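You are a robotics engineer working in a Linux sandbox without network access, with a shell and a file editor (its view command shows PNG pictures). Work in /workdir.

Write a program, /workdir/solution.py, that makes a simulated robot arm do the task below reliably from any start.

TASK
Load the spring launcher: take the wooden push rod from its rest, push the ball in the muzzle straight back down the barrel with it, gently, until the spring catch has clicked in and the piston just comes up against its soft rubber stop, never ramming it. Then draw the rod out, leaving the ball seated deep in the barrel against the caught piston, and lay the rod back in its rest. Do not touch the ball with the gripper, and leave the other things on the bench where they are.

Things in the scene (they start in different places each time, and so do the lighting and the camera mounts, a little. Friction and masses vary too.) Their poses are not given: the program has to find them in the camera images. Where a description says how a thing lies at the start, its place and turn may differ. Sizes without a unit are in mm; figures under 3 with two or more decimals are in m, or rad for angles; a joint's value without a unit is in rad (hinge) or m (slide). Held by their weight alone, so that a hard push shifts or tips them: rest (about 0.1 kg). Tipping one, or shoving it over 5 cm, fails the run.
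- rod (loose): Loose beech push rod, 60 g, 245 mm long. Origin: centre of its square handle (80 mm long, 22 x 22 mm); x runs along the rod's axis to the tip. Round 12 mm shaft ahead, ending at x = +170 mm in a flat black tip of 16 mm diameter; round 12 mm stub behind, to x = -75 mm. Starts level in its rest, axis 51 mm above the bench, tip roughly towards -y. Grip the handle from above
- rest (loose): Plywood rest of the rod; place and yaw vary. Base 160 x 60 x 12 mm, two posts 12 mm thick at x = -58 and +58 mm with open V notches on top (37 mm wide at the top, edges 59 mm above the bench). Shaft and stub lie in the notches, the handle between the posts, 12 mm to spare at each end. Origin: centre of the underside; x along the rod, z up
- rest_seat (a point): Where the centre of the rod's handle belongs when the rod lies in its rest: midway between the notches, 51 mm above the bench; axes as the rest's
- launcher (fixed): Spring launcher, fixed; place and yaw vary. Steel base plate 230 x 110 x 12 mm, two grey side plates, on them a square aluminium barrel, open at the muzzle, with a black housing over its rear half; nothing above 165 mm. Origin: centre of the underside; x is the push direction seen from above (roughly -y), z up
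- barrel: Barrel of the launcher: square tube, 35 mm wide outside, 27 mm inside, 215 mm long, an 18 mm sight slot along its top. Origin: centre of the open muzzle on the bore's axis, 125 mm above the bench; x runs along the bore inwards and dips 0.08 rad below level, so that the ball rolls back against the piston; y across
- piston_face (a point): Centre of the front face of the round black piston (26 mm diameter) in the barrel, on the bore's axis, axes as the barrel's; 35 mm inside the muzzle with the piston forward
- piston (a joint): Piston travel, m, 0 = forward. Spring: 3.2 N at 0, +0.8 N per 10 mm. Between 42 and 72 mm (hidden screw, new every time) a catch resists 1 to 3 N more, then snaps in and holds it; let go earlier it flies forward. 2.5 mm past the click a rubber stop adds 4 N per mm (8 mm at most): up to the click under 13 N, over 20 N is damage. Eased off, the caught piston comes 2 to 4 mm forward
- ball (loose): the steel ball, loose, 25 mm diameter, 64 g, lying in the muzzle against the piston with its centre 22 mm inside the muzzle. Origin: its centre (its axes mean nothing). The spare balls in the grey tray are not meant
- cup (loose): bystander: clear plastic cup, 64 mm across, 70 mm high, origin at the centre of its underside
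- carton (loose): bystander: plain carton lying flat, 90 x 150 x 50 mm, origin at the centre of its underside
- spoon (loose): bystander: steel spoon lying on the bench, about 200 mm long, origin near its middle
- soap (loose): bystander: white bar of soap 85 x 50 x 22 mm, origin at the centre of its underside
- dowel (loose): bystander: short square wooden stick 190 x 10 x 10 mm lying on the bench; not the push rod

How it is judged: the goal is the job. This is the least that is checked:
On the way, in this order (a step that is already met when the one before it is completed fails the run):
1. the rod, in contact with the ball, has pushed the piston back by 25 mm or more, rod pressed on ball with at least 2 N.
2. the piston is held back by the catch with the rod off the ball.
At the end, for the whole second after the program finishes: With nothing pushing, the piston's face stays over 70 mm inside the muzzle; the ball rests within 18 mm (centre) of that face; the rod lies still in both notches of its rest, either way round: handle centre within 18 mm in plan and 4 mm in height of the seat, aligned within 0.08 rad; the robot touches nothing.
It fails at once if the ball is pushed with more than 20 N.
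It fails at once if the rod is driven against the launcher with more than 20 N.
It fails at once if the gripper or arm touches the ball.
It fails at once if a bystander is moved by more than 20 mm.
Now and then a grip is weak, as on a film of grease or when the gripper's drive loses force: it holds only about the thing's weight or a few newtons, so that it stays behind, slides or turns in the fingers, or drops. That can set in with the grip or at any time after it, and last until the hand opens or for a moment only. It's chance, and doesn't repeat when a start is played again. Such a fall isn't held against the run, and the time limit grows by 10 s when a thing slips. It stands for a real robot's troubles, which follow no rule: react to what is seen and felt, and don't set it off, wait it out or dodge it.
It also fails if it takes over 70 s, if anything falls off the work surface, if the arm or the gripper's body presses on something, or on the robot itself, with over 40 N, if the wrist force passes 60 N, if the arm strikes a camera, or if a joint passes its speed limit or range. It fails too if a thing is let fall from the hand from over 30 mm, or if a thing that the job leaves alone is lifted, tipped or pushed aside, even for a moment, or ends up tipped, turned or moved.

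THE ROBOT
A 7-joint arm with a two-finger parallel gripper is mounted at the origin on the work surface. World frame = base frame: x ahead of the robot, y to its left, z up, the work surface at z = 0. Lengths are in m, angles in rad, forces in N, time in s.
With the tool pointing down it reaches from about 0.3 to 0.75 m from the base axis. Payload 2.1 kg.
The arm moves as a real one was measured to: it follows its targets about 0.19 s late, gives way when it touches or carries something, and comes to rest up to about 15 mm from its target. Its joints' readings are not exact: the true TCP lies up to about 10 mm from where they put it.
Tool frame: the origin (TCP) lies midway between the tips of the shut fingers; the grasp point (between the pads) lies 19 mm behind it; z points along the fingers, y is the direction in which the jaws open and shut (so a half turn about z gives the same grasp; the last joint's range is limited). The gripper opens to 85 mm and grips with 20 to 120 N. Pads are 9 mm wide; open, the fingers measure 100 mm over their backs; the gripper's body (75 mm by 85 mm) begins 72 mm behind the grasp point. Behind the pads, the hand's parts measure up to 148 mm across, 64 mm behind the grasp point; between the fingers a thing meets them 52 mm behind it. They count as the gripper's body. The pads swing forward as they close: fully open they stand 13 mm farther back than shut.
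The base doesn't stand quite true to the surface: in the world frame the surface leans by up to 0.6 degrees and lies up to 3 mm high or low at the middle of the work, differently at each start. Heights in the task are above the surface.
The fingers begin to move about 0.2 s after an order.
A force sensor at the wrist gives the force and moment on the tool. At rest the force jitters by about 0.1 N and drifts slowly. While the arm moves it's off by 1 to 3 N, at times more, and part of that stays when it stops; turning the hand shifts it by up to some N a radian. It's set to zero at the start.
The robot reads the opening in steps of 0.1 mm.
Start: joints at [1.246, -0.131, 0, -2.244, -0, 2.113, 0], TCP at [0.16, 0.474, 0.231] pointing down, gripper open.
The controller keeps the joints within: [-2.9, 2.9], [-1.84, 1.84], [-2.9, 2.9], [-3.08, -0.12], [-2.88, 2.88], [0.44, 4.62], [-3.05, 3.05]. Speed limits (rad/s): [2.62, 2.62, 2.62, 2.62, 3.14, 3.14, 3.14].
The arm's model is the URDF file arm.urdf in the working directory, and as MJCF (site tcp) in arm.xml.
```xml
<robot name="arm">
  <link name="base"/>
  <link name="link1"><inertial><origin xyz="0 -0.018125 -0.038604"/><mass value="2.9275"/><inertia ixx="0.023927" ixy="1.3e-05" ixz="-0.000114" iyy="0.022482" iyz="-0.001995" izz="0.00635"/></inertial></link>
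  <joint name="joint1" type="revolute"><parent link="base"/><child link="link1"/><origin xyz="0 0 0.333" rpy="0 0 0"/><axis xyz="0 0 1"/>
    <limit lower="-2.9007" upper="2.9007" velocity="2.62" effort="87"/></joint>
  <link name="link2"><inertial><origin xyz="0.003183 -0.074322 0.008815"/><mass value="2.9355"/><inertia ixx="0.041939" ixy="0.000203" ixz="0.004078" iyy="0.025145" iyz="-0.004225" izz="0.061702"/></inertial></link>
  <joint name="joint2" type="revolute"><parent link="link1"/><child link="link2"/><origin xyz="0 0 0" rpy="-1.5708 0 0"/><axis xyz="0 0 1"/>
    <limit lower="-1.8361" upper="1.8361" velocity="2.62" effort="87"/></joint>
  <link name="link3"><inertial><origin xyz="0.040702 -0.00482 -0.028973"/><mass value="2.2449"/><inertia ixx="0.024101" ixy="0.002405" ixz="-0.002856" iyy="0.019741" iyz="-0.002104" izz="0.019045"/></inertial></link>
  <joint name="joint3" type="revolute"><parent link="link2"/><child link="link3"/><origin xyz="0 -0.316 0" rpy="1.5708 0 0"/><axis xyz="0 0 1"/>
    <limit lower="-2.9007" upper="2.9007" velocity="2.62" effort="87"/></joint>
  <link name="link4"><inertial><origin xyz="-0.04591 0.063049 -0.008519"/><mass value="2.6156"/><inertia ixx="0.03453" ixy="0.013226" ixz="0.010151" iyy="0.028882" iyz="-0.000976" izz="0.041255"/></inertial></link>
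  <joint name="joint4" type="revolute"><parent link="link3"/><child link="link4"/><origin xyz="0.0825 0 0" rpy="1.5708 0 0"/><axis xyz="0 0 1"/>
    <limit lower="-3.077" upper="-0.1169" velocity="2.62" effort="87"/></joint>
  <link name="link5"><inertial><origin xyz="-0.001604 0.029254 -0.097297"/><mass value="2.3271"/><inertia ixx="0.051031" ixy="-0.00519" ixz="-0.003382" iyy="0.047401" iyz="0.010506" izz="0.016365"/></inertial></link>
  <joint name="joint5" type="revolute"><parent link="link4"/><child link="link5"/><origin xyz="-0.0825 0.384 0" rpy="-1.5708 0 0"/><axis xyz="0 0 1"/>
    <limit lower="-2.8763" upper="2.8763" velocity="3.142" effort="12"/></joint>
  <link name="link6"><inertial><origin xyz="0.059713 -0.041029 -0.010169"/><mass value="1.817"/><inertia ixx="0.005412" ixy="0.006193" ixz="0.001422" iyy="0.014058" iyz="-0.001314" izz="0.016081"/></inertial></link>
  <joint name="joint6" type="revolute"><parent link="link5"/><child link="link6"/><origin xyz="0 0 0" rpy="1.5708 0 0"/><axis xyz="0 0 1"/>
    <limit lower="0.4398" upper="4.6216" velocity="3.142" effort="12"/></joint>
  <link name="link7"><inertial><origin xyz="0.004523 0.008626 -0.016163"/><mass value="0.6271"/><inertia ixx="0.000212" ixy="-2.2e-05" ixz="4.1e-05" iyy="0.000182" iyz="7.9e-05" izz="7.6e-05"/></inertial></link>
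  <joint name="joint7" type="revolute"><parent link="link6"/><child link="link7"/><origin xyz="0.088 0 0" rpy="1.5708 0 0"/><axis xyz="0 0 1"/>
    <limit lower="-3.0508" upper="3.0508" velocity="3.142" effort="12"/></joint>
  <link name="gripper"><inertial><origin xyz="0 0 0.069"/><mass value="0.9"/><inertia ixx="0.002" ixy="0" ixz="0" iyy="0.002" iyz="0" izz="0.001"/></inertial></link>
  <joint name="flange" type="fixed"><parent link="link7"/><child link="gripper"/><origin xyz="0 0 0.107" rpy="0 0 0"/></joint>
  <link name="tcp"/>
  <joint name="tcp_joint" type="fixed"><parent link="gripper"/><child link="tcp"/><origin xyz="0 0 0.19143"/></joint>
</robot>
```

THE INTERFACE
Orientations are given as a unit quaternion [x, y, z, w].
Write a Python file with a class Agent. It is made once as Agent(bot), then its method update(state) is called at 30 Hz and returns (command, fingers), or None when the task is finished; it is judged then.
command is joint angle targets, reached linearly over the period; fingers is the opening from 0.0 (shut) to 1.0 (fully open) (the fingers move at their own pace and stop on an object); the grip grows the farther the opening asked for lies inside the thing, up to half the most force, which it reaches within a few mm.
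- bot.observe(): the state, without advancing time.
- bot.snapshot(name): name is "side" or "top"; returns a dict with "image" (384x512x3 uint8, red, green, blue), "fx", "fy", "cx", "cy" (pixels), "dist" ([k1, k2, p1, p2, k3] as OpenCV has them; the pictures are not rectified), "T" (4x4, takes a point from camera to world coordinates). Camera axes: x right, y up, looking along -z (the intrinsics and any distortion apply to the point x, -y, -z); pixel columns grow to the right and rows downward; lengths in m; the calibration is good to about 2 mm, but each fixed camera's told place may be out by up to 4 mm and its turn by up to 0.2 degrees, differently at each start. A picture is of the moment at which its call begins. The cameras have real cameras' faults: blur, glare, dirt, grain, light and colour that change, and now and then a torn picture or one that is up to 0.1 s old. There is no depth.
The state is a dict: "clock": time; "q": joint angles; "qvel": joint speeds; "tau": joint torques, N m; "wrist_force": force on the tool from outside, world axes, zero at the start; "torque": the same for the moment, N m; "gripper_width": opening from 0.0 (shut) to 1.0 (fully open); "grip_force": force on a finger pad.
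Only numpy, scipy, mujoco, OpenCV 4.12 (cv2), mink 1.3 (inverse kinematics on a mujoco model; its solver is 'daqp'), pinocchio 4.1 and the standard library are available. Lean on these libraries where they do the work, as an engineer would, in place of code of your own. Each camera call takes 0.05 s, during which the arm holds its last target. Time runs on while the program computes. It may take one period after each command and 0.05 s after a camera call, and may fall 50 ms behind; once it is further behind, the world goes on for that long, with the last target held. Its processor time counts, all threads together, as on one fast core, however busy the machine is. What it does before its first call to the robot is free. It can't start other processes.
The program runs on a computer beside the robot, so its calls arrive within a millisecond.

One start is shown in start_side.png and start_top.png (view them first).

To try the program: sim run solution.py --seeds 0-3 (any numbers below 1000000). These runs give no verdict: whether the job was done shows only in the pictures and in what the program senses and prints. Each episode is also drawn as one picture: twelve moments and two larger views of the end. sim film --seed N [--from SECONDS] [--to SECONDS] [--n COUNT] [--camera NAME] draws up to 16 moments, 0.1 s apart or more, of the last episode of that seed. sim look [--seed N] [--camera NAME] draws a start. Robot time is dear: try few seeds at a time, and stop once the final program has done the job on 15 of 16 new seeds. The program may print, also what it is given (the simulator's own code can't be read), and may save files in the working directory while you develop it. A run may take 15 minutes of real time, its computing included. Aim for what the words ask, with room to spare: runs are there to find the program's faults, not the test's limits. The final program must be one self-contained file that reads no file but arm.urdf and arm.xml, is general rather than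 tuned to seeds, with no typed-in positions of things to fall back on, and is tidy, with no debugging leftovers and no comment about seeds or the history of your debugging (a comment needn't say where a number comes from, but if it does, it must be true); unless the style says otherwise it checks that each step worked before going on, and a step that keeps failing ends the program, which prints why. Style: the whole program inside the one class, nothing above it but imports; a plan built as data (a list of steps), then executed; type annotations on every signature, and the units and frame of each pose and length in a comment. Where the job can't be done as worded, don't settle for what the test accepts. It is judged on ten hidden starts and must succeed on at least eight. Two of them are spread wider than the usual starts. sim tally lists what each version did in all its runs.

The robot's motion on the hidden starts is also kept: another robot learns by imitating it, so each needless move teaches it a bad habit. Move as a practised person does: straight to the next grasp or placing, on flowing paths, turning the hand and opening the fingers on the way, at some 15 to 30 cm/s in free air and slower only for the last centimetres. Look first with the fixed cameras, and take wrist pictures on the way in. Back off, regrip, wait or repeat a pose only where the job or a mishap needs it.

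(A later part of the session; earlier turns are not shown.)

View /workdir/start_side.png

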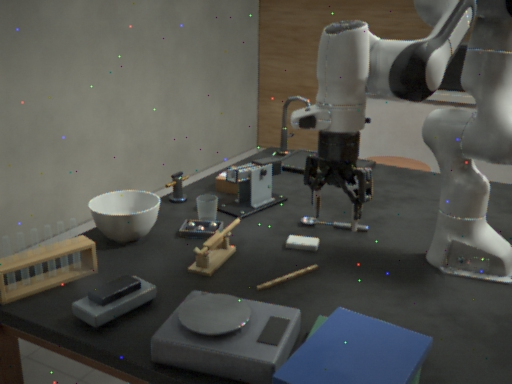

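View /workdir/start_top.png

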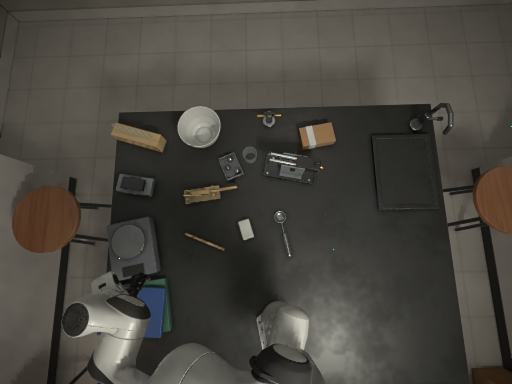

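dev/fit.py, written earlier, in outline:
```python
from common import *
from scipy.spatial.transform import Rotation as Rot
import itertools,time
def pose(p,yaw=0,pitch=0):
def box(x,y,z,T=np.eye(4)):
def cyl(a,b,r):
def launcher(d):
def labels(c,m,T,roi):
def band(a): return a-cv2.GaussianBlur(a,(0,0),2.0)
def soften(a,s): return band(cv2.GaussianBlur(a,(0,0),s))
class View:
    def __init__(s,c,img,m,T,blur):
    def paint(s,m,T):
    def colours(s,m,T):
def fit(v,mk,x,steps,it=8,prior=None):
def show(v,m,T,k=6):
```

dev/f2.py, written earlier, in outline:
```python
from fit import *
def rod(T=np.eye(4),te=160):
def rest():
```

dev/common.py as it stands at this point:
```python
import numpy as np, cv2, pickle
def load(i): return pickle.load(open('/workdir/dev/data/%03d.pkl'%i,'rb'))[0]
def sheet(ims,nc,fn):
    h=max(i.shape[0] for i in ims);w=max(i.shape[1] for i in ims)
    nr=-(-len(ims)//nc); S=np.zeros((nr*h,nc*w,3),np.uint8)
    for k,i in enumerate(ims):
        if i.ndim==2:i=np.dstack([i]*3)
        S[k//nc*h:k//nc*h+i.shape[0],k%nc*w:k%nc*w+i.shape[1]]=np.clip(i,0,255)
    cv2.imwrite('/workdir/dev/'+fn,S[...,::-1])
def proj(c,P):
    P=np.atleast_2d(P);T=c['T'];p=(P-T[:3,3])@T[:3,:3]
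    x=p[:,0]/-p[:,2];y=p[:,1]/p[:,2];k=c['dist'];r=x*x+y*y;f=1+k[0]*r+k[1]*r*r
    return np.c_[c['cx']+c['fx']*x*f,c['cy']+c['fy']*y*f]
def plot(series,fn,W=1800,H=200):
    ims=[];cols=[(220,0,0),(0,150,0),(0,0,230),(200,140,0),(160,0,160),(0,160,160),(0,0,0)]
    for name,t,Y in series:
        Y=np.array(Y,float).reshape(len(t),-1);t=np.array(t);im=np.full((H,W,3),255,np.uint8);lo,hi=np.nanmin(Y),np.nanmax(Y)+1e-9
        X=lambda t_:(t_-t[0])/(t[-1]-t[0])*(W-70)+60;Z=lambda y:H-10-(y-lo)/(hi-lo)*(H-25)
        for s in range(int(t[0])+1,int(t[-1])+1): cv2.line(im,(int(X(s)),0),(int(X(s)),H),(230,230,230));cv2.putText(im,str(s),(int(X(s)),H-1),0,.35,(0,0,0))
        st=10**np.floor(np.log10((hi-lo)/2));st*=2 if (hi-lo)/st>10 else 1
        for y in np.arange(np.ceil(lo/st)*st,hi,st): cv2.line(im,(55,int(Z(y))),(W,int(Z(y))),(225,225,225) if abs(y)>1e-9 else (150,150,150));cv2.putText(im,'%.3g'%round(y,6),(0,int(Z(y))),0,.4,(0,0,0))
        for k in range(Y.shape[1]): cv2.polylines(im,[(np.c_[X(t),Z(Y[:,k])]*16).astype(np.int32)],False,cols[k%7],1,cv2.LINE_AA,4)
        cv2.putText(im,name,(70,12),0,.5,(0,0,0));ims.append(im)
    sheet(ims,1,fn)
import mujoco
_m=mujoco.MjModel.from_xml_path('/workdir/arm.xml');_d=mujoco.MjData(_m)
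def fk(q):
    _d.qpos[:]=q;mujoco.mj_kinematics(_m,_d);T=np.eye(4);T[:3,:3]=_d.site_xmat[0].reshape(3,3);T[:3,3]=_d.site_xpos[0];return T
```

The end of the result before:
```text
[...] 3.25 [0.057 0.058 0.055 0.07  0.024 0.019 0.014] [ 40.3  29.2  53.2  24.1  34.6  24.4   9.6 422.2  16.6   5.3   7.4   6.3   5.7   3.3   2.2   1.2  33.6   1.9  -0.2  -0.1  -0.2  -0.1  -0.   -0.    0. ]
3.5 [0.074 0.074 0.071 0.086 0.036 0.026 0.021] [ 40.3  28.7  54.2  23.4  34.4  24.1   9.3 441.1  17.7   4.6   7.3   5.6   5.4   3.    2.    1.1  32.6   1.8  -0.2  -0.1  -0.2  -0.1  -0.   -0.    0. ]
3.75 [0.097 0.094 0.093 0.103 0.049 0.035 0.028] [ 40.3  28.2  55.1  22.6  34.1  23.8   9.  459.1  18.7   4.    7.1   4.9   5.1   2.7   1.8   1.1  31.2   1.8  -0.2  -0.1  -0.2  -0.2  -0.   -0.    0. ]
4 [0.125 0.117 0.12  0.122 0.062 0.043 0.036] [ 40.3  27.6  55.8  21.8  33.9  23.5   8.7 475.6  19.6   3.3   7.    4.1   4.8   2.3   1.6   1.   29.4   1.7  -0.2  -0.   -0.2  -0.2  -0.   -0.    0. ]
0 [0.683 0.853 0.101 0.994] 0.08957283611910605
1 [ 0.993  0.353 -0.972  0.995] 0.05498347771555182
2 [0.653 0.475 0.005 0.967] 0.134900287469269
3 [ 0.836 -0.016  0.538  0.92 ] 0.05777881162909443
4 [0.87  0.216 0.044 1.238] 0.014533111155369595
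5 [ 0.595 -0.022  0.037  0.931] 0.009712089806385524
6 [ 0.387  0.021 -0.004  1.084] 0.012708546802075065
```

```bash
cd /workdir/dev; cat > lsim.py <<'E'
from common import *
import mink,sys
from scipy.spatial.transform import Rotation as Rot
np.set_printoptions(precision=2,suppress=True,linewidth=200)
Kq=np.array([40,30,50,25,35,25,10.]);Dq=np.array([6,7.5,7,6,3.7,2.5,1.3]);FR=np.array([.72,1,.7,.83,.87,.6,.39]);BI=np.array([0,-.97,0,.54,.04,.04,0])
Q0=np.array([1.246,-.131,0,-2.244,0,2.113,0])
class Arm:
    def __init__(s,fs,bs):
        s.m=mujoco.MjModel.from_xml_path('/workdir/arm.xml');s.m.opt.timestep=1/600;s.m.dof_frictionloss[:]=FR*fs;s.m.dof_solref[:]=[.004,1];s.m.dof_solimp[:,:2]=.99
        s.d=mujoco.MjData(s.m);s.d.qpos[:]=Q0;s.h=[Q0]*4;s.b=BI*bs;mujoco.mj_forward(s.m,s.d);s.J=np.zeros((6,7))
    def step(s,c):
        s.h.append(c);a,b=s.h[-4],s.h[-3];d=s.d;J=s.J
        for k in range(20):
            e=a+(b-a)*(k+1)/20-d.qpos;mujoco.mj_jacBody(s.m,d,J[:3],J[3:],8)
            d.qfrc_applied[:]=d.qfrc_bias+Kq*e-Dq*d.qvel+J.T@(np.repeat([400,15],3)*(J@e)-np.repeat([34,1.9],3)*(J@d.qvel))-s.b
            mujoco.mj_step(s.m,d)
def P(x):
    T=np.eye(4);T[:3,:3]=Rot.from_euler('ZYX',[x[3]+np.pi,-x[4],np.pi]).as_matrix();T[:3,3]=x[:3];return T
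m=mujoco.MjModel.from_xml_path('/workdir/arm.xml');C=mink.Configuration(m);ft=mink.FrameTask('tcp','site',1,1);pt=mink.PostureTask(m,[0,0,.05,0,0,0,0]);pt.set_target(Q0)
ax=np.array([-.25,-.965,-.08])
strokes=[(0,1.8,[.29,-.17,0,-.2,0]),(1,1.4,[0,0,-.2,0,0]),(3.2,1.2,[0,0,.1,0,0]),(3.7,1.6,[.15,-.25,0,-.25,.08]),(5.6,.7,[.004,0,-.003,0,0])]+[(6+k/30,.3,[*ax*.025/30,0,0]) for k in range(120)]+[(10.6,1.3,[*-ax*.11,0,0])]
x0=np.r_[fk(Q0)[:3,3],1.246-np.pi,0];x0[3]+=.5*0
def ref(t):
    x=x0.copy()
    for a,T,d in strokes: u=np.clip((t-a)/T,0,1);x+=np.array(d)*u**3*(10-15*u+6*u*u)
    return x
ts=np.arange(0,13,1/30);QR=[];C.update(Q0)
for t in np.r_[ts,13+np.arange(8)/30]:
    ft.set_target(mink.SE3.from_matrix(P(ref(t))))
    for _ in range(2):C.integrate_inplace(mink.solve_ik(C,[ft,pt],1,'daqp',1e-6),1)
    QR.append(C.q.copy())
QR=np.array(QR);VR=np.gradient(QR,1/30,axis=0);AR=np.gradient(VR,1/30,axis=0)
def run(fs,bs,fc=.85,kp=.5,ki=2,e0=.002,v0=.01,tipg=0):
    A=Arm(fs,bs);I=np.zeros(7);out=[];d=mujoco.MjData(m);J=np.zeros((6,7));Jt=np.zeros((6,7))
    for k,t in enumerate(ts):
        q=A.d.qpos.copy();e=QR[k]-q;d.qpos[:]=QR[k+3];mujoco.mj_forward(m,d);mujoco.mj_jacBody(m,d,J[:3],J[3:],8)
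        K=np.diag(Kq)+J.T@np.diag(np.repeat([400,15],3))@J;D=np.diag(Dq)+J.T@np.diag(np.repeat([34,1.9],3))@J
        Ma=np.zeros(7);mujoco.mj_mulM(m,d,Ma,AR[k+3])
        tp=[-.15,0,-.019,1];tip=fk(QR[k])@tp;et=(tip-fk(q)@tp)[:3];mujoco.mj_jac(m,d,Jt[:3],Jt[3:],tip[:3],8)
        e2=e+tipg*np.linalg.pinv(Jt)[:,:3]@et
        I=np.clip(I+ki*K@e2/30,-.6*FR,.6*FR)
        w=Ma+D@VR[k+3]+fc*FR*np.tanh(VR[k+3]/v0+e2/e0)+BI+I
        c=QR[k+3]+np.linalg.solve(K,w)+kp*e2
        out.append(np.r_[et*1e3,e*1e3,(c-QR[k+3])*1e3]);A.step(c)
    return np.array(out)
if __name__=='__main__':
  for kw in [dict(),dict(kp=0),dict(kp=0,ki=1),dict(fc=.7),dict(fc=.7,kp=.3,e0=.004),dict(fc=.8,kp=.3,e0=.004,ki=1.5),dict(fc=.8,kp=0,e0=.004,ki=1,tipg=1),dict(fc=.8,kp=.2,e0=.006,ki=1,tipg=1),dict(fc=.8,kp=0,e0=.006,ki=.7,tipg=2)]:
    r=[]
    for fs,bs in((1,1),(.75,1.3),(1.3,.6)):
        o=run(fs,bs,**kw);n=np.linalg.norm(o[:,:3],axis=1);s=(ts>6.3)&(ts<10.5)
        r+=[n.max(),n[int(2.6*30)],n[s].mean(),n[s].max(),np.abs(np.diff(o[:,10:],axis=0)).mean()]
    print(np.array(r),kw)
E
OMP_NUM_THREADS=1 python lsim.py
```

```text
[1.7  0.33 0.23 1.07 1.11 1.3  0.17 0.38 0.98 1.2  4.21 0.77 0.55 2.18 1.09] {}
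[2.15 0.58 0.29 1.41 1.08 1.51 0.46 0.27 1.22 1.17 4.9  0.86 0.78 2.64 1.05] {'kp': 0}
[1.91 0.64 0.32 1.23 1.03 1.63 0.25 0.32 1.02 1.17 4.87 1.17 0.82 2.51 1.02] {'kp': 0, 'ki': 1}
[3.29 0.45 0.31 1.7  1.04 1.01 0.23 0.16 0.65 1.04 5.37 1.08 0.84 2.5  1.02] {'fc': 0.7}
[3.64 0.59 0.46 2.08 1.01 1.33 0.32 0.18 0.81 1.01 5.68 1.27 1.06 2.87 1.  ] {'fc': 0.7, 'kp': 0.3, 'e0': 0.004}
[2.36 0.54 0.33 1.58 1.04 1.26 0.25 0.24 0.86 1.05 5.02 1.2  0.88 2.66 1.03] {'fc': 0.8, 'kp': 0.3, 'e0': 0.004, 'ki': 1.5}
[2.71 0.61 0.31 1.5  1.03 1.41 0.43 0.21 0.96 1.05 5.39 1.13 0.91 2.76 1.  ] {'fc': 0.8, 'kp': 0, 'e0': 0.004, 'ki': 1, 'tipg': 1}
[2.42 0.44 0.27 1.43 1.03 1.24 0.24 0.2  0.82 1.04 4.88 1.05 0.77 2.48 1.04] {'fc': 0.8, 'kp': 0.2, 'e0': 0.006, 'ki': 1, 'tipg': 1}
[2.71 0.59 0.3  1.46 1.03 1.44 0.43 0.21 0.91 1.05 5.39 1.19 0.9  2.81 1.01] {'fc': 0.8, 'kp': 0, 'e0': 0.006, 'ki': 0.7, 'tipg': 2}
```

```bash
cd /workdir; cat > solution.py <<'E'
import itertools
from collections import deque
from types import SimpleNamespace
from typing import Any, Callable, Generator, Optional, Sequence

import cv2
import mink
import mujoco
import numpy as np
from scipy.spatial.transform import Rotation


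class Agent:
    TICK = 1 / 30
    LEAD = 0.1
    JOINT_STIFFNESS = np.array([40.0, 30, 50, 25, 35, 25, 10])
    JOINT_DAMPING = np.array([6, 7.5, 7, 6, 3.7, 2.5, 1.3])
    FLANGE_STIFFNESS = np.repeat([400.0, 15.0], 3)
    FLANGE_DAMPING = np.repeat([34.0, 1.9], 3)
    JOINT_FRICTION = np.array([0.72, 1.0, 0.7, 0.83, 0.87, 0.6, 0.39])
    JOINT_BIAS = np.array([0, -0.97, 0, 0.54, 0.04, 0.04, 0])
    GRIP_X = 0.015
    TIP_X = 0.170
    OPEN = 0.7
    FINE = 4

    def __init__(self, bot: Any) -> None:
        cv2.setNumThreads(1)
        self.bot = bot
        self.model = mujoco.MjModel.from_xml_path("arm.xml")
        self.data = mujoco.MjData(self.model)
        self.ik = mink.Configuration(self.model)
        self.reach_task = mink.FrameTask("tcp", "site", 1.0, 1.0)
        self.elbow_task = mink.PostureTask(self.model, [0, 0, 0.05, 0, 0, 0, 0])
        self.elbow_task.set_target(np.zeros(7))
        self.tool_in_hand = self.pose([0, 0, -0.019, 0, np.pi, 0])
        self.barrel_in_launcher = self.pose([-0.095, 0, 0.125, 0, 0.08, 0])
        self.seat_in_rest = self.pose([0, 0, 0.051, 0, 0, 0])
        self.rod_shape, self.rest_shape, self.launcher_shape = self.shapes()
        self.strokes = []
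        self.trail = deque(maxlen=12)
        self.forces = deque(maxlen=12)
        self.integral = np.zeros(7)
        self.load = np.zeros(3)
        self.fingers = self.OPEN
        self.program = self.run()
        self.chore = iter(())

    def update(self, state: dict) -> Optional[tuple[np.ndarray, float]]:
        self.state = state
        self.now = state["clock"]
        self.hand = self.hand_at(state["q"])
        self.forces.append(state["wrist_force"])
        if not self.trail:
            self.goal = self.vector(self.hand)
            self.ik.update(state["q"])
            self.trail.append((self.now, np.array(state["q"])))
        next(self.chore, None)
        if next(self.program, "done") == "done":
            return None
        return self.servo(), self.fingers

    def run(self):
        yield from self.survey()
        yield from self.take()
        yield from self.carry()
        yield from self.push()
        yield from self.draw()
        yield from self.lay()

    def survey(self):
        top = self.look("top", 3)
        wood = 1.5 * top.image[..., 0] - top.image[..., 2]
        yaws = -np.pi / 2 + np.arange(-0.77, 0.8, 0.07)
        found = self.finish(self.search(top, wood, [(.012, [(-80, 80, -30, 30)]), (.051, [(85, 160, -6, 6)])], yaws))
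        shape = self.rest_shape + self.moved(self.rod_shape, self.seat_in_rest)
        self.rest, g = self.finish(self.fit([top], shape, found[0], [0.02, 0.02, 0, 0.2, 0, 0]))
        self.chore = self.find_launcher(top, yaws)
        yield

    def find_launcher(self, top, yaws):
        found = yield from self.search(top, top.image.mean(2), [(.138, [(-89, 17, 9, 17.5), (-89, 17, -17.5, -9), (-40, 60, 24, 27), (-40, 60, -27, -24)]), (.015, [(-101, -89, -46, -34), (89, 101, -46, -34), (-40, 60, -43, -30)])], yaws)
        self.launcher, g = yield from self.fit([top], self.launcher_shape, found[0], [0.02, 0.02, 0, 0.2, 0, 0])
        self.barrel = self.launcher @ self.barrel_in_launcher

    def take(self):
        self.rod_in_hand = self.pose([-self.GRIP_X, 0, 0, 0, 0, 0])
        self.grasp = self.hand_for(self.rest @ self.seat_in_rest)
        step = self.grasp - self.goal
        down = np.array([0, 0, step[2], 0, 0, 0])
        t = self.duration(step - down)
        self.glide(step - down, t)
        self.glide(down, 1.6, t - 0.9)
        yield from self.wait(t + 0.3)
        self.look("side", 1)
        yield from self.arrive(0.1)
        self.look("side", 2)
        self.look("top", 1)
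        self.fingers = 0.0
        yield from self.wait(0.8)
        self.look("side", 1)
        self.look("top", 1)
        self.grasp = self.vector(self.hand)
        self.rod_in_hand = np.linalg.inv(self.hand) @ self.rest @ self.seat_in_rest
        self.rod_in_hand[1, 3] = 0
        print("in hand", self.vector(self.rod_in_hand).round(4), self.state["gripper_width"] * 85, self.state["grip_force"])

    def carry(self):
        target = self.hand_for(self.barrel @ self.pose([-0.03 - self.TIP_X, 0, 0, 0, 0, 0]))
        step = target - self.goal
        up = np.array([0, 0, step[2], 0, 0, 0])
        self.glide(up, 1.0)
        self.glide(step - up, self.duration(step - up), 0.4)
        yield from self.arrive(0)
        yield from self.wait(0.3)
        self.look("top", 2)
        self.look("side", 2)
        yield from self.wait(0.3)

    def depth(self):
        return (np.linalg.inv(self.barrel) @ self.hand @ self.rod_in_hand @ [self.TIP_X, 0, 0, 1])[0]

    def push(self):
        axis = self.barrel[:3, 0]
        zero = np.mean(self.forces, 0)
        start = None
        while True:
            force = -(np.mean(list(self.forces)[-3:], 0) - zero) @ axis
            if start is None and force > 1.8:
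                start = self.depth()
                print("contact", start)
            travel = 0 if start is None else self.depth() - start
            spring = 3.2 + 80 * travel
            self.load = axis * (0 if start is None else np.clip(force, 0, spring))
            if force > spring + 4.5 or self.depth() > 0.1:
                print("end", travel, force)
                break
            self.glide(np.r_[axis * 0.02 * self.TICK, 0, 0, 0], 0.25)
            yield
        self.halt()
        self.zero = zero

    def draw(self):
        axis = self.barrel[:3, 0]
        self.glide(np.r_[-axis * 0.02, 0, 0, 0], 1.2)
        while self.strokes:
            self.load *= 0.85
            yield
        self.load *= 0
        self.glide(np.r_[-axis * (self.depth() + 0.03), 0, 0, 0], 1.2)
        yield from self.arrive(0)

    def lay(self):
        step = self.grasp - self.goal
        down = np.array([0, 0, step[2], 0, 0, 0])
        t = self.duration(step - down)
        self.glide(step - down, t)
        self.glide(down, 1.3, t - 0.5)
        yield from self.arrive(0)
        self.fingers = self.OPEN
        yield from self.wait(0.5)
        self.glide(np.array([0, 0, 0.1, 0, 0, 0]), 0.9)
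        yield from self.arrive(0)
        self.look("top", 1)
        self.look("side", 1)

    # ---- motion
    def duration(self, step):
        return max(0.6 + np.linalg.norm(step[:3]) / 0.24, np.abs(step[3:]).max() / 0.7)

    def glide(self, step, seconds, delay=0.0):
        self.strokes.append((self.now + self.LEAD + delay, seconds, step))
        self.goal = self.goal + step

    def reference(self, time):
        vector = self.goal.copy()
        for start, seconds, step in self.strokes:
            u = min(max((time - start) / seconds, 0), 1)
            vector -= step * (1 - u ** 3 * (10 - 15 * u + 6 * u * u))
        return vector

    def halt(self):
        self.goal = self.reference(self.now + self.LEAD)
        self.strokes = []

    def wait(self, seconds):
        end = self.now + seconds
        while self.now < end:
            yield

    def arrive(self, early):
        while any(start + seconds - early > self.now for start, seconds, _ in self.strokes):
            yield

    def servo(self):
        self.strokes = [s for s in self.strokes if s[0] + s[1] > self.now]
        time = self.now + self.LEAD
        before, target, after = (self.pose(self.reference(time + k * self.TICK)) @ self.tool_in_hand for k in (-1, 0, 1))
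        self.reach_task.set_target(mink.SE3.from_matrix(target))
        for _ in range(2):
            self.ik.integrate_inplace(mink.solve_ik(self.ik, [self.reach_task, self.elbow_task], 1.0, "daqp", 1e-6), 1.0)
        q = self.ik.q
        self.trail.append((time, q))
        times, joints = zip(*self.trail)
        error = np.array([np.interp(self.now, times, column) for column in np.transpose(joints)]) - self.state["q"]
        self.error = error
        self.data.qpos[:] = q
        mujoco.mj_forward(self.model, self.data)
        tool, flange, tip = (self.jacobian(p) for p in (target[:3, 3], self.data.body("gripper").xpos, (target @ [-0.15, 0, -0.019, 1])[:3]))
        free = [0, 1, 3, 4, 5, 6]
        rates = np.zeros((2, 7))
        for rate, (a, b) in zip(rates, ((before, target), (target, after))):
            twist = np.r_[b[:3, 3] - a[:3, 3], Rotation.from_matrix(b[:3, :3] @ a[:3, :3].T).as_rotvec()]
            rate[free] = np.linalg.solve(tool[:, free], twist) / self.TICK
        speed = rates.mean(0)
        torque = np.zeros(7)
        mujoco.mj_mulM(self.model, self.data, torque, (rates[1] - rates[0]) / self.TICK)
        stiffness = np.diag(self.JOINT_STIFFNESS) + flange.T * self.FLANGE_STIFFNESS @ flange
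        damping = np.diag(self.JOINT_DAMPING) + flange.T * self.FLANGE_DAMPING @ flange
        limit = 0.6 * self.JOINT_FRICTION
        self.integral = np.clip(self.integral + 2.0 * self.TICK * stiffness @ error, -limit, limit)
        torque += damping @ speed + self.JOINT_BIAS + self.integral + tip[:3].T @ self.load
        torque += 0.8 * self.JOINT_FRICTION * np.tanh(speed / 0.01 + error / 0.003)
        return q + np.linalg.solve(stiffness, torque) + 0.5 * error

    def jacobian(self, point):
        jacobian = np.zeros((6, 7))
        mujoco.mj_jac(self.model, self.data, jacobian[:3], jacobian[3:], point, self.model.body("gripper").id)
        return jacobian

    def hand_at(self, q):
        self.data.qpos[:] = q
        mujoco.mj_kinematics(self.model, self.data)
        tool = np.eye(4)
        tool[:3, :3], tool[:3, 3] = self.data.site("tcp").xmat.reshape(3, 3), self.data.site("tcp").xpos
        return tool @ np.linalg.inv(self.tool_in_hand)

    def hand_for(self, rod):
        return self.vector(rod @ np.linalg.inv(self.rod_in_hand))

    @staticmethod
    def pose(vector):
        matrix = np.eye(4)
        matrix[:3, :3], matrix[:3, 3] = Rotation.from_euler("ZYX", vector[3:]).as_matrix(), vector[:3]
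        return matrix

    @staticmethod
    def vector(pose):
        return np.r_[pose[:3, 3], Rotation.from_matrix(pose[:3, :3]).as_euler("ZYX")]

    # ---- vision
    @staticmethod
    def finish(job):
        while True:
            try:
                next(job)
            except StopIteration as end:
                return end.value

    def look(self, name, count):
        shots = [self.bot.snapshot(name) for _ in range(count)]
        view = SimpleNamespace(**shots[0])
        view.image = np.median([s["image"] for s in shots], 0).astype(np.float32)
        return view

    @staticmethod
    def project(view, points):
        local = (points - view.T[:3, 3]) @ view.T[:3, :3]
        x, y = -local[..., 0] / local[..., 2], local[..., 1] / local[..., 2]
        r = x * x + y * y
        k1, k2, p1, p2, k3 = view.dist
        radial = 1 + r * (k1 + r * (k2 + r * k3))
        return np.stack([view.cx + view.fx * (x * radial + 2 * p1 * x * y + p2 * (r + 2 * x * x)),
                         view.cy + view.fy * (y * radial + 2 * p2 * x * y + p1 * (r + 2 * y * y))], -1)

    @staticmethod
    def detail(image, blur):
        image = cv2.GaussianBlur(image, (0, 0), blur)
        return image - cv2.GaussianBlur(image, (0, 0), 2.0)

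    def search(self, view, channel, layers, yaws):
        cell = 0.004
        xs, ys = np.arange(0.15, 0.95, cell), np.arange(-0.65, 0.65, cell)
        grid = np.stack(np.meshgrid(xs, ys, [0.0], indexing="ij"), -1)[:, :, 0]
        maps = []
        for height, _ in layers:
            flat = self.detail(cv2.remap(channel, self.project(view, grid + [0, 0, height]).astype(np.float32), None, cv2.INTER_LINEAR, borderMode=cv2.BORDER_REPLICATE), 0.3)
            maps.append(flat / np.sqrt(cv2.GaussianBlur(flat * flat, (0, 0), 5) + 0.3 * flat.var()))
            yield
        a, b = np.mgrid[-45:46, -45:46].astype(np.float32) * cell * 1000
        scores = np.zeros((len(yaws), len(xs), len(ys)), np.float32)
        for score, yaw in zip(scores, yaws):
            x, y = np.cos(yaw) * a + np.sin(yaw) * b, np.cos(yaw) * b - np.sin(yaw) * a
            for flat, (_, patches) in zip(maps, layers):
                mask = sum(np.clip(np.minimum(x - x0, x1 - x) / 4 + 0.5, 0, 1) * np.clip(np.minimum(y - y0, y1 - y) / 4 + 0.5, 0, 1) for x0, x1, y0, y1 in patches)
                kernel = self.detail(mask.astype(np.float32), 0.7)
                score += cv2.filter2D(flat, -1, kernel / np.abs(kernel).sum(), borderType=cv2.BORDER_CONSTANT)
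            yield
        found = []
        for _ in range(3):
            k, i, j = np.unravel_index(scores.argmax(), scores.shape)
            found.append(self.pose([xs[i], ys[j], 0, yaws[k], 0, 0]))
            scores[:, max(i - 6, 0):i + 7, max(j - 6, 0):j + 7] = -np.inf
        return found

    def fit(self, views, shape, pose, spread):
        import sys
        sys.path.insert(0, '/workdir/dev')
        import fit as F
        c = vars(views[0])
        x = self.vector(pose)[[0, 1, 3]]
        mk = lambda x: (shape, F.pose([*x[:2], 0], x[2]))
        v = F.View(c, views[0].image, *mk(x), .8)
        for _ in range(6):
            x = F.fit(v, mk, x, np.array([.001, .001, .01]), 1)
            yield
        print(x, v.gain)
        return mk(x)[1], v.gain

    @staticmethod
    def moved(shape, pose):
        return [(p @ pose[:3, :3].T + pose[:3, 3], pose[:3, :3] @ n) for p, n in shape]

    def shapes(self):
        import sys
        sys.path.insert(0, '/workdir/dev')
        import fit as F, f2
        d = {'mx': -97.3, 'rail0': 7.4, 'h0': 113.3, 'h1': 211.3, 'hw': 20.8, 'ht': 25.9, 'hb': -22.6, 'p0': -39.1, 'p1': 58.7, 'pi': 24.3, 'po': 28.2, 'pz': 136.1, 'fw': 42.8, 'fz': 16.7, 'kx': 10.6, 'kz': 117.4, 'kr': 10.9, 'kl': 36.3, 'col': 19.9, 'sz': 19.2, 'sr': 4.7, 'px0': 33.8, 'px1': 45.0}
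        return f2.rod(), f2.rest(), F.launcher(d)
E
cat > dev/tail.py <<'E'

import pickle as _pk, os as _os
_Base = Agent
class _Bot:
    def __init__(s, bot, ag): s.b = bot; s.ag = ag
    def observe(s): return s.b.observe()
    def snapshot(s, n):
        st = s.b.observe(); r = s.b.snapshot(n); s.ag._pics.append((n, st, r)); return r
class Agent(_Base):
    def __init__(s, bot):
        s._log = []; s._pics = []; super().__init__(_Bot(bot, s))
    def update(s, st):
        try:
            r = super().update(st)
        except Exception:
            import traceback; traceback.print_exc(); print(traceback.format_exc()); r = None
        if r is not None:
            s._log.append(dict(st, cmd=r[0], fing=r[1], ref=s.reference(s.now), load=s.load.copy(), grip=getattr(s, 'rod_in_hand', np.eye(4)).copy()))
        else:
            k = len(_os.listdir('/workdir/dev/runs'))
            while True:
                try: f = open('/workdir/dev/runs/%03d.pkl' % k, 'xb'); break
                except FileExistsError: k += 1
            _pk.dump((s._log, s._pics, {n: v for n, v in vars(s).items() if isinstance(v, (np.ndarray, float))}), f); f.close(); print('log', k)
        return r
E
mkdir -p dev/runs; cat > dev/go.sh <<'E'
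cd /workdir; cat solution.py dev/tail.py $2 > dev/logged.py; sim run dev/logged.py --seeds $1
E
cat > dev/pl.py <<'E'
from common import *
import sys
from scipy.spatial.transform import Rotation as Rot
TH=np.eye(4);TH[:3,:3]=np.diag([-1,1,-1]);TH[2,3]=-.019
def hand(q): return fk(q)@np.linalg.inv(TH)
def run(k): return pickle.load(open('/workdir/dev/runs/%03d.pkl'%k,'rb'))
if __name__=='__main__':
  S=[]
  for k in sys.argv[1].split(','):
    L,P,V=run(int(k));g=lambda n:np.array([l[n] for l in L]);t=g('clock');H=np.array([hand(q) for q in g('q')]);B=V['barrel']
    tip=np.array([np.linalg.inv(B)@h@r@[.17,0,0,1] for h,r in zip(H,g('grip'))])[:,:3]*1e3
    F=-g('wrist_force')@B[:3,:3];i=np.argmax((tip[:,0]>-20)&(np.abs(tip[:,1:]).max(1)<15));F-=F[max(i-8,0):i+1].mean(0)
    S+=[(k+' F barrel, load',t,np.c_[F,g('load')@B[:3,0]]),('tip/10,y,z',t,(tip*[.1,1,1]).clip(-10,10))]
    if len(sys.argv)<3: S+=[('err',t,(g('ref')[:,:3]-H[:,:3,3])*1e3),('width, grip, speed cm/s',t,np.c_[g('gripper_width')*85,g('grip_force'),np.linalg.norm(np.gradient(H[:,:3,3],t,axis=0),axis=1)*100])]
  plot(S,'a.png',H=230)
E
bash dev/go.sh 0-1; cd dev; python pl.py 0,1
```

View /workdir/dev/a.png

```text
seed 0: ran (21.81 s, 0.19 s of it while the program computed)
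  peaks (forces smoothed over 0.04 s; joint_speed as a share of its limit): {'wrist_N': 14.53, 'joint_speed': 0.36}
  printed:
    [ 0.38047388  0.35818618 -1.41126415] 0.8927256
    [ 0.50183376 -0.28174136 -1.84405979] 0.94949824
    in hand [-0.015   0.      0.0003  0.0002  0.0002  0.0004] 20.256674473067914 58.62217446163413
    contact 0.013466698827789808
    end 0.0693796645183472 13.532500449191902
    log 1
seed 1: ran (17.37 s, 0.12 s of it while the program computed)
  peaks (forces smoothed over 0.04 s; joint_speed as a share of its limit): {'wrist_N': 9.84, 'joint_speed': 0.32}
  printed:
    [ 0.44441351  0.28140121 -1.53058245] 0.8820256
    [ 0.60519641 -0.23998491 -1.61982265] 0.9405339
    in hand [-0.0148  0.     -0.0001  0.0004 -0.0003 -0.0005] 20.12927400468384 58.690241359755646
    contact 0.005203547386169738
    end 0.0006931925205120038 8.32896723518841
    log 0
seed 0 drawn, picture: /workdir/pics/film_19_0.png
seed 1 drawn, picture: /workdir/pics/film_19_1.png
2 run
```

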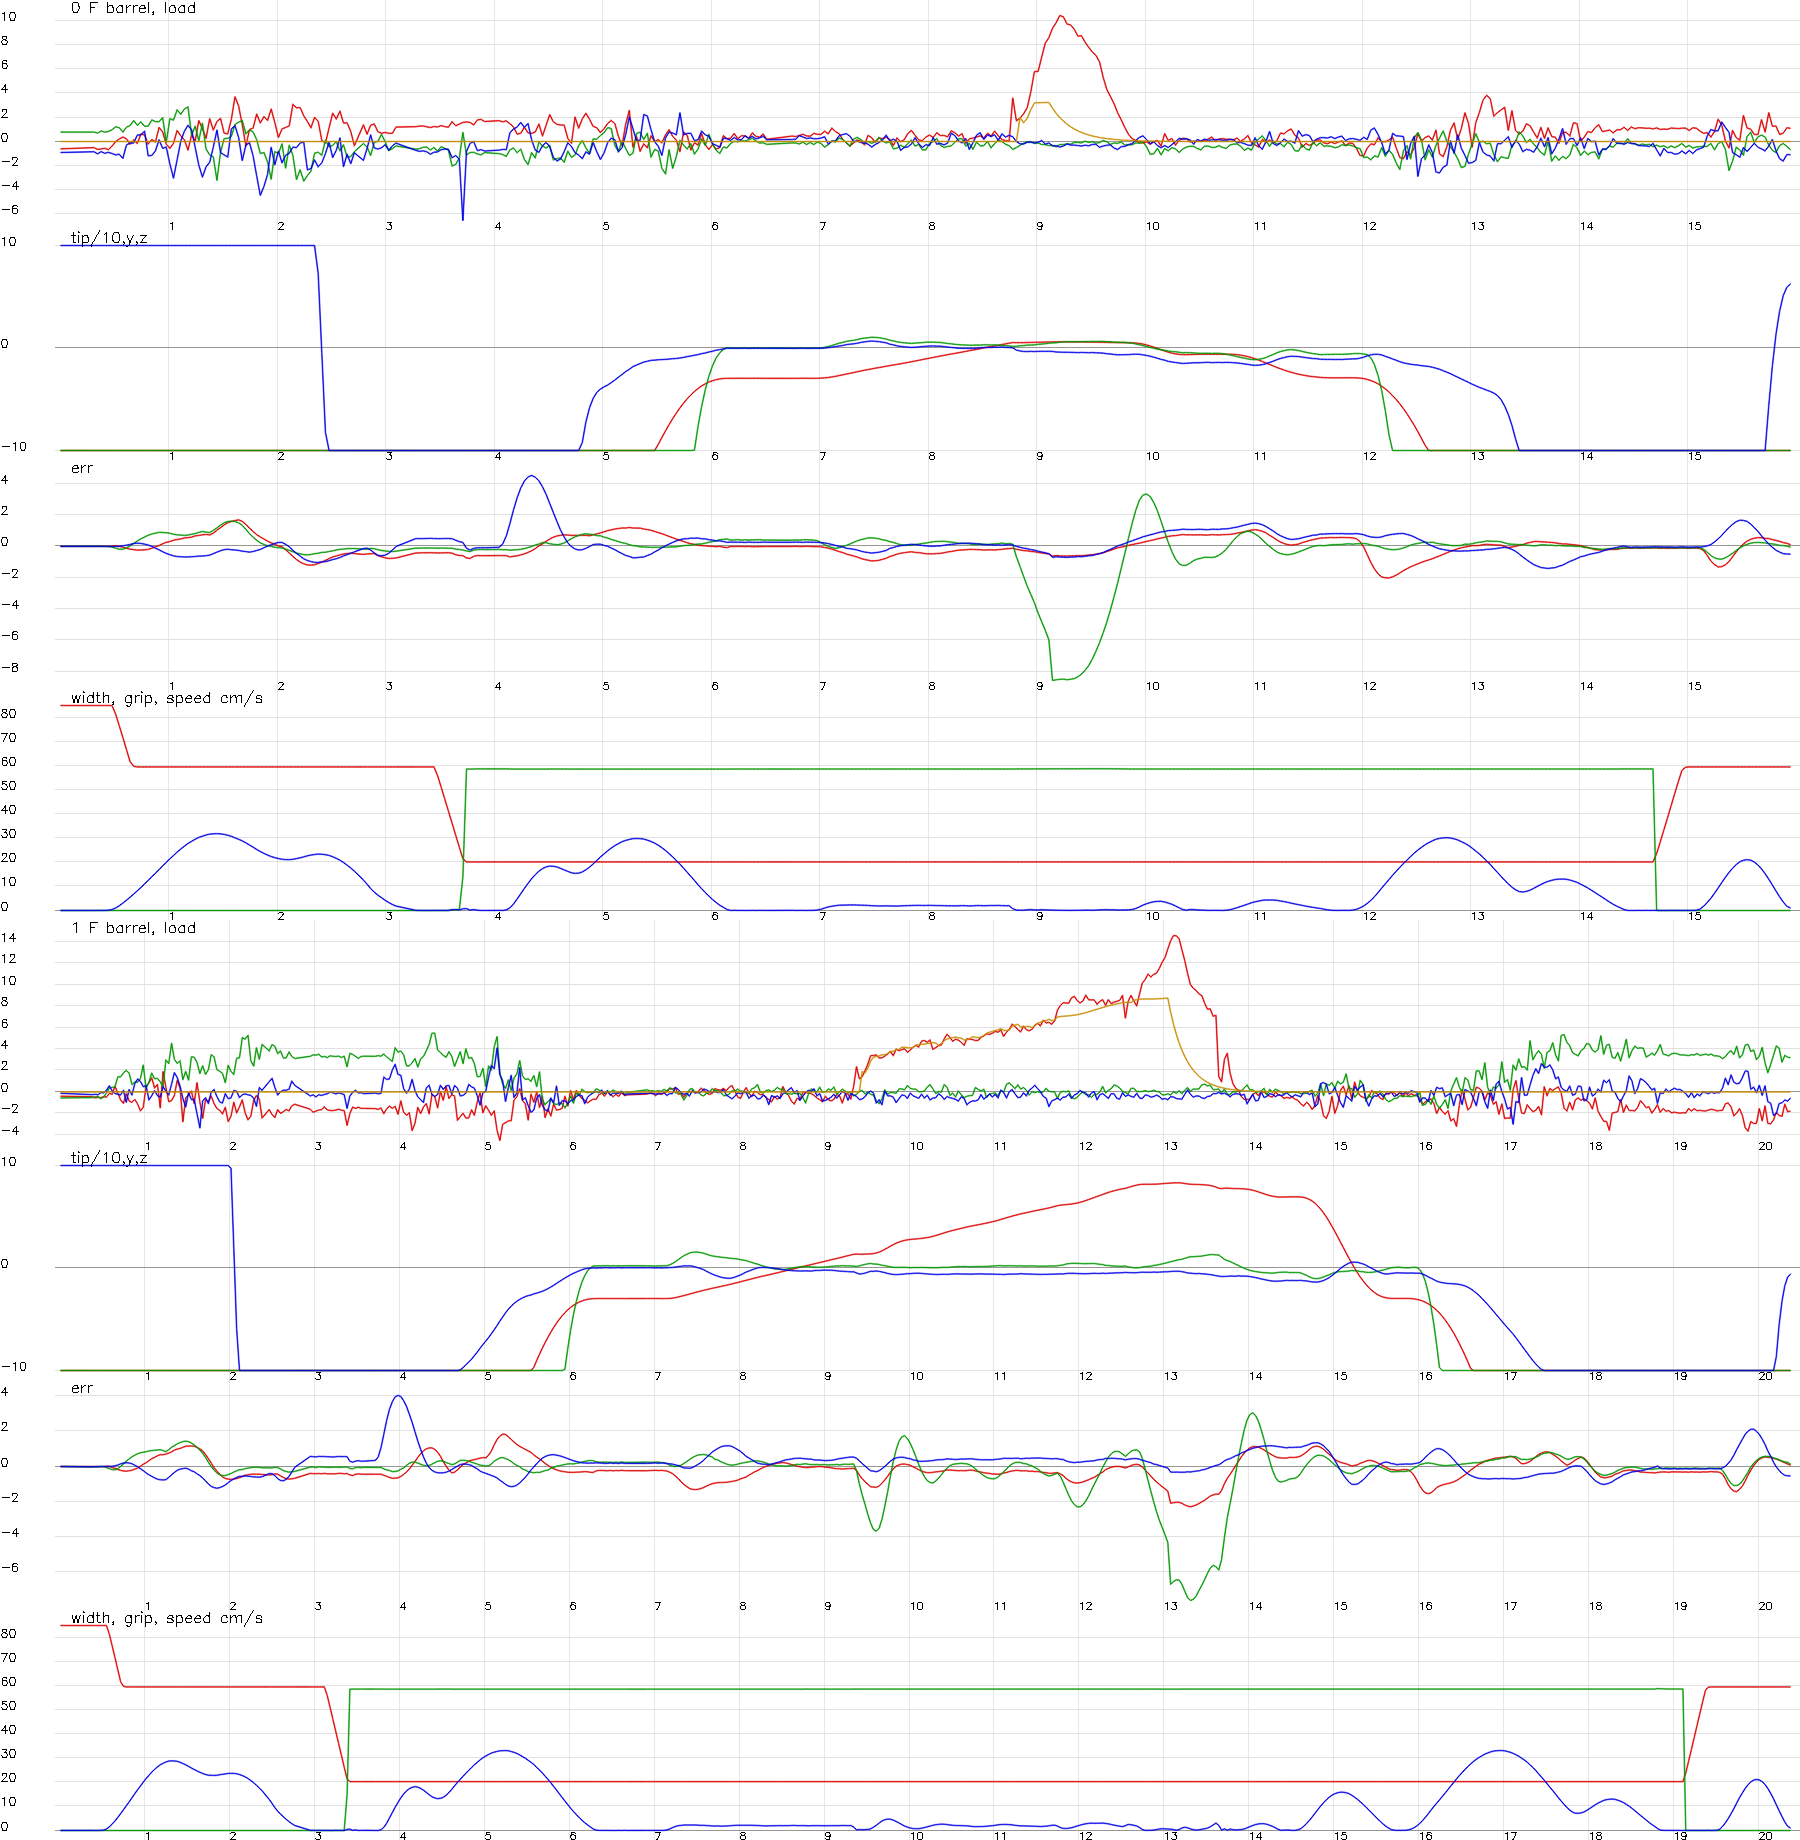

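```bash
cd /workdir/dev; cat > v4.py <<'E'
from pl import *
from fit import *
import f2
def outline(c,img,m,T,ctr,hw=50,hh=40,k=5):
    u,v=proj(c,ctr)[0].astype(int);roi=(u-hw,v-hh,2*hw,2*hh);a=cv2.resize(img[v-hh:v+hh,u-hw:u+hw].astype(np.float32),None,fx=k,fy=k,interpolation=cv2.INTER_CUBIC)
    a=(a/np.percentile(a,97)).clip(0,1)*255
    for p,n in m:
        uv=(proj(c,p@T[:3,:3].T+T[:3,3])-roi[:2]+.5)*k-.5;cv2.polylines(a,[cv2.convexHull(uv.round().astype(np.int32))],True,(255,0,0),1)
    return a
if __name__=='__main__':
  ims=[]
  for k in map(int,sys.argv[1].split(',')):
    L,P,V=run(k)
    for j in (3,4,7,8,9,11,13,14):
        n,st,c=P[j];T=hand(st['q'])@V['rod_in_hand']
        w=st['gripper_width']*42.5;m=f2.rod() if j>7 else box((10.5,19.5),(w,w+6),(-19,30))+box((10.5,19.5),(-w-6,-w),(-19,30))
        ims.append(outline(c,c['image'],m,T,(T@[.12 if j>7 else 0,0,0,1])[:3]))
  sheet(ims,4,'a.png')
E
python v4.py 0,1
```

View /workdir/dev/a.png

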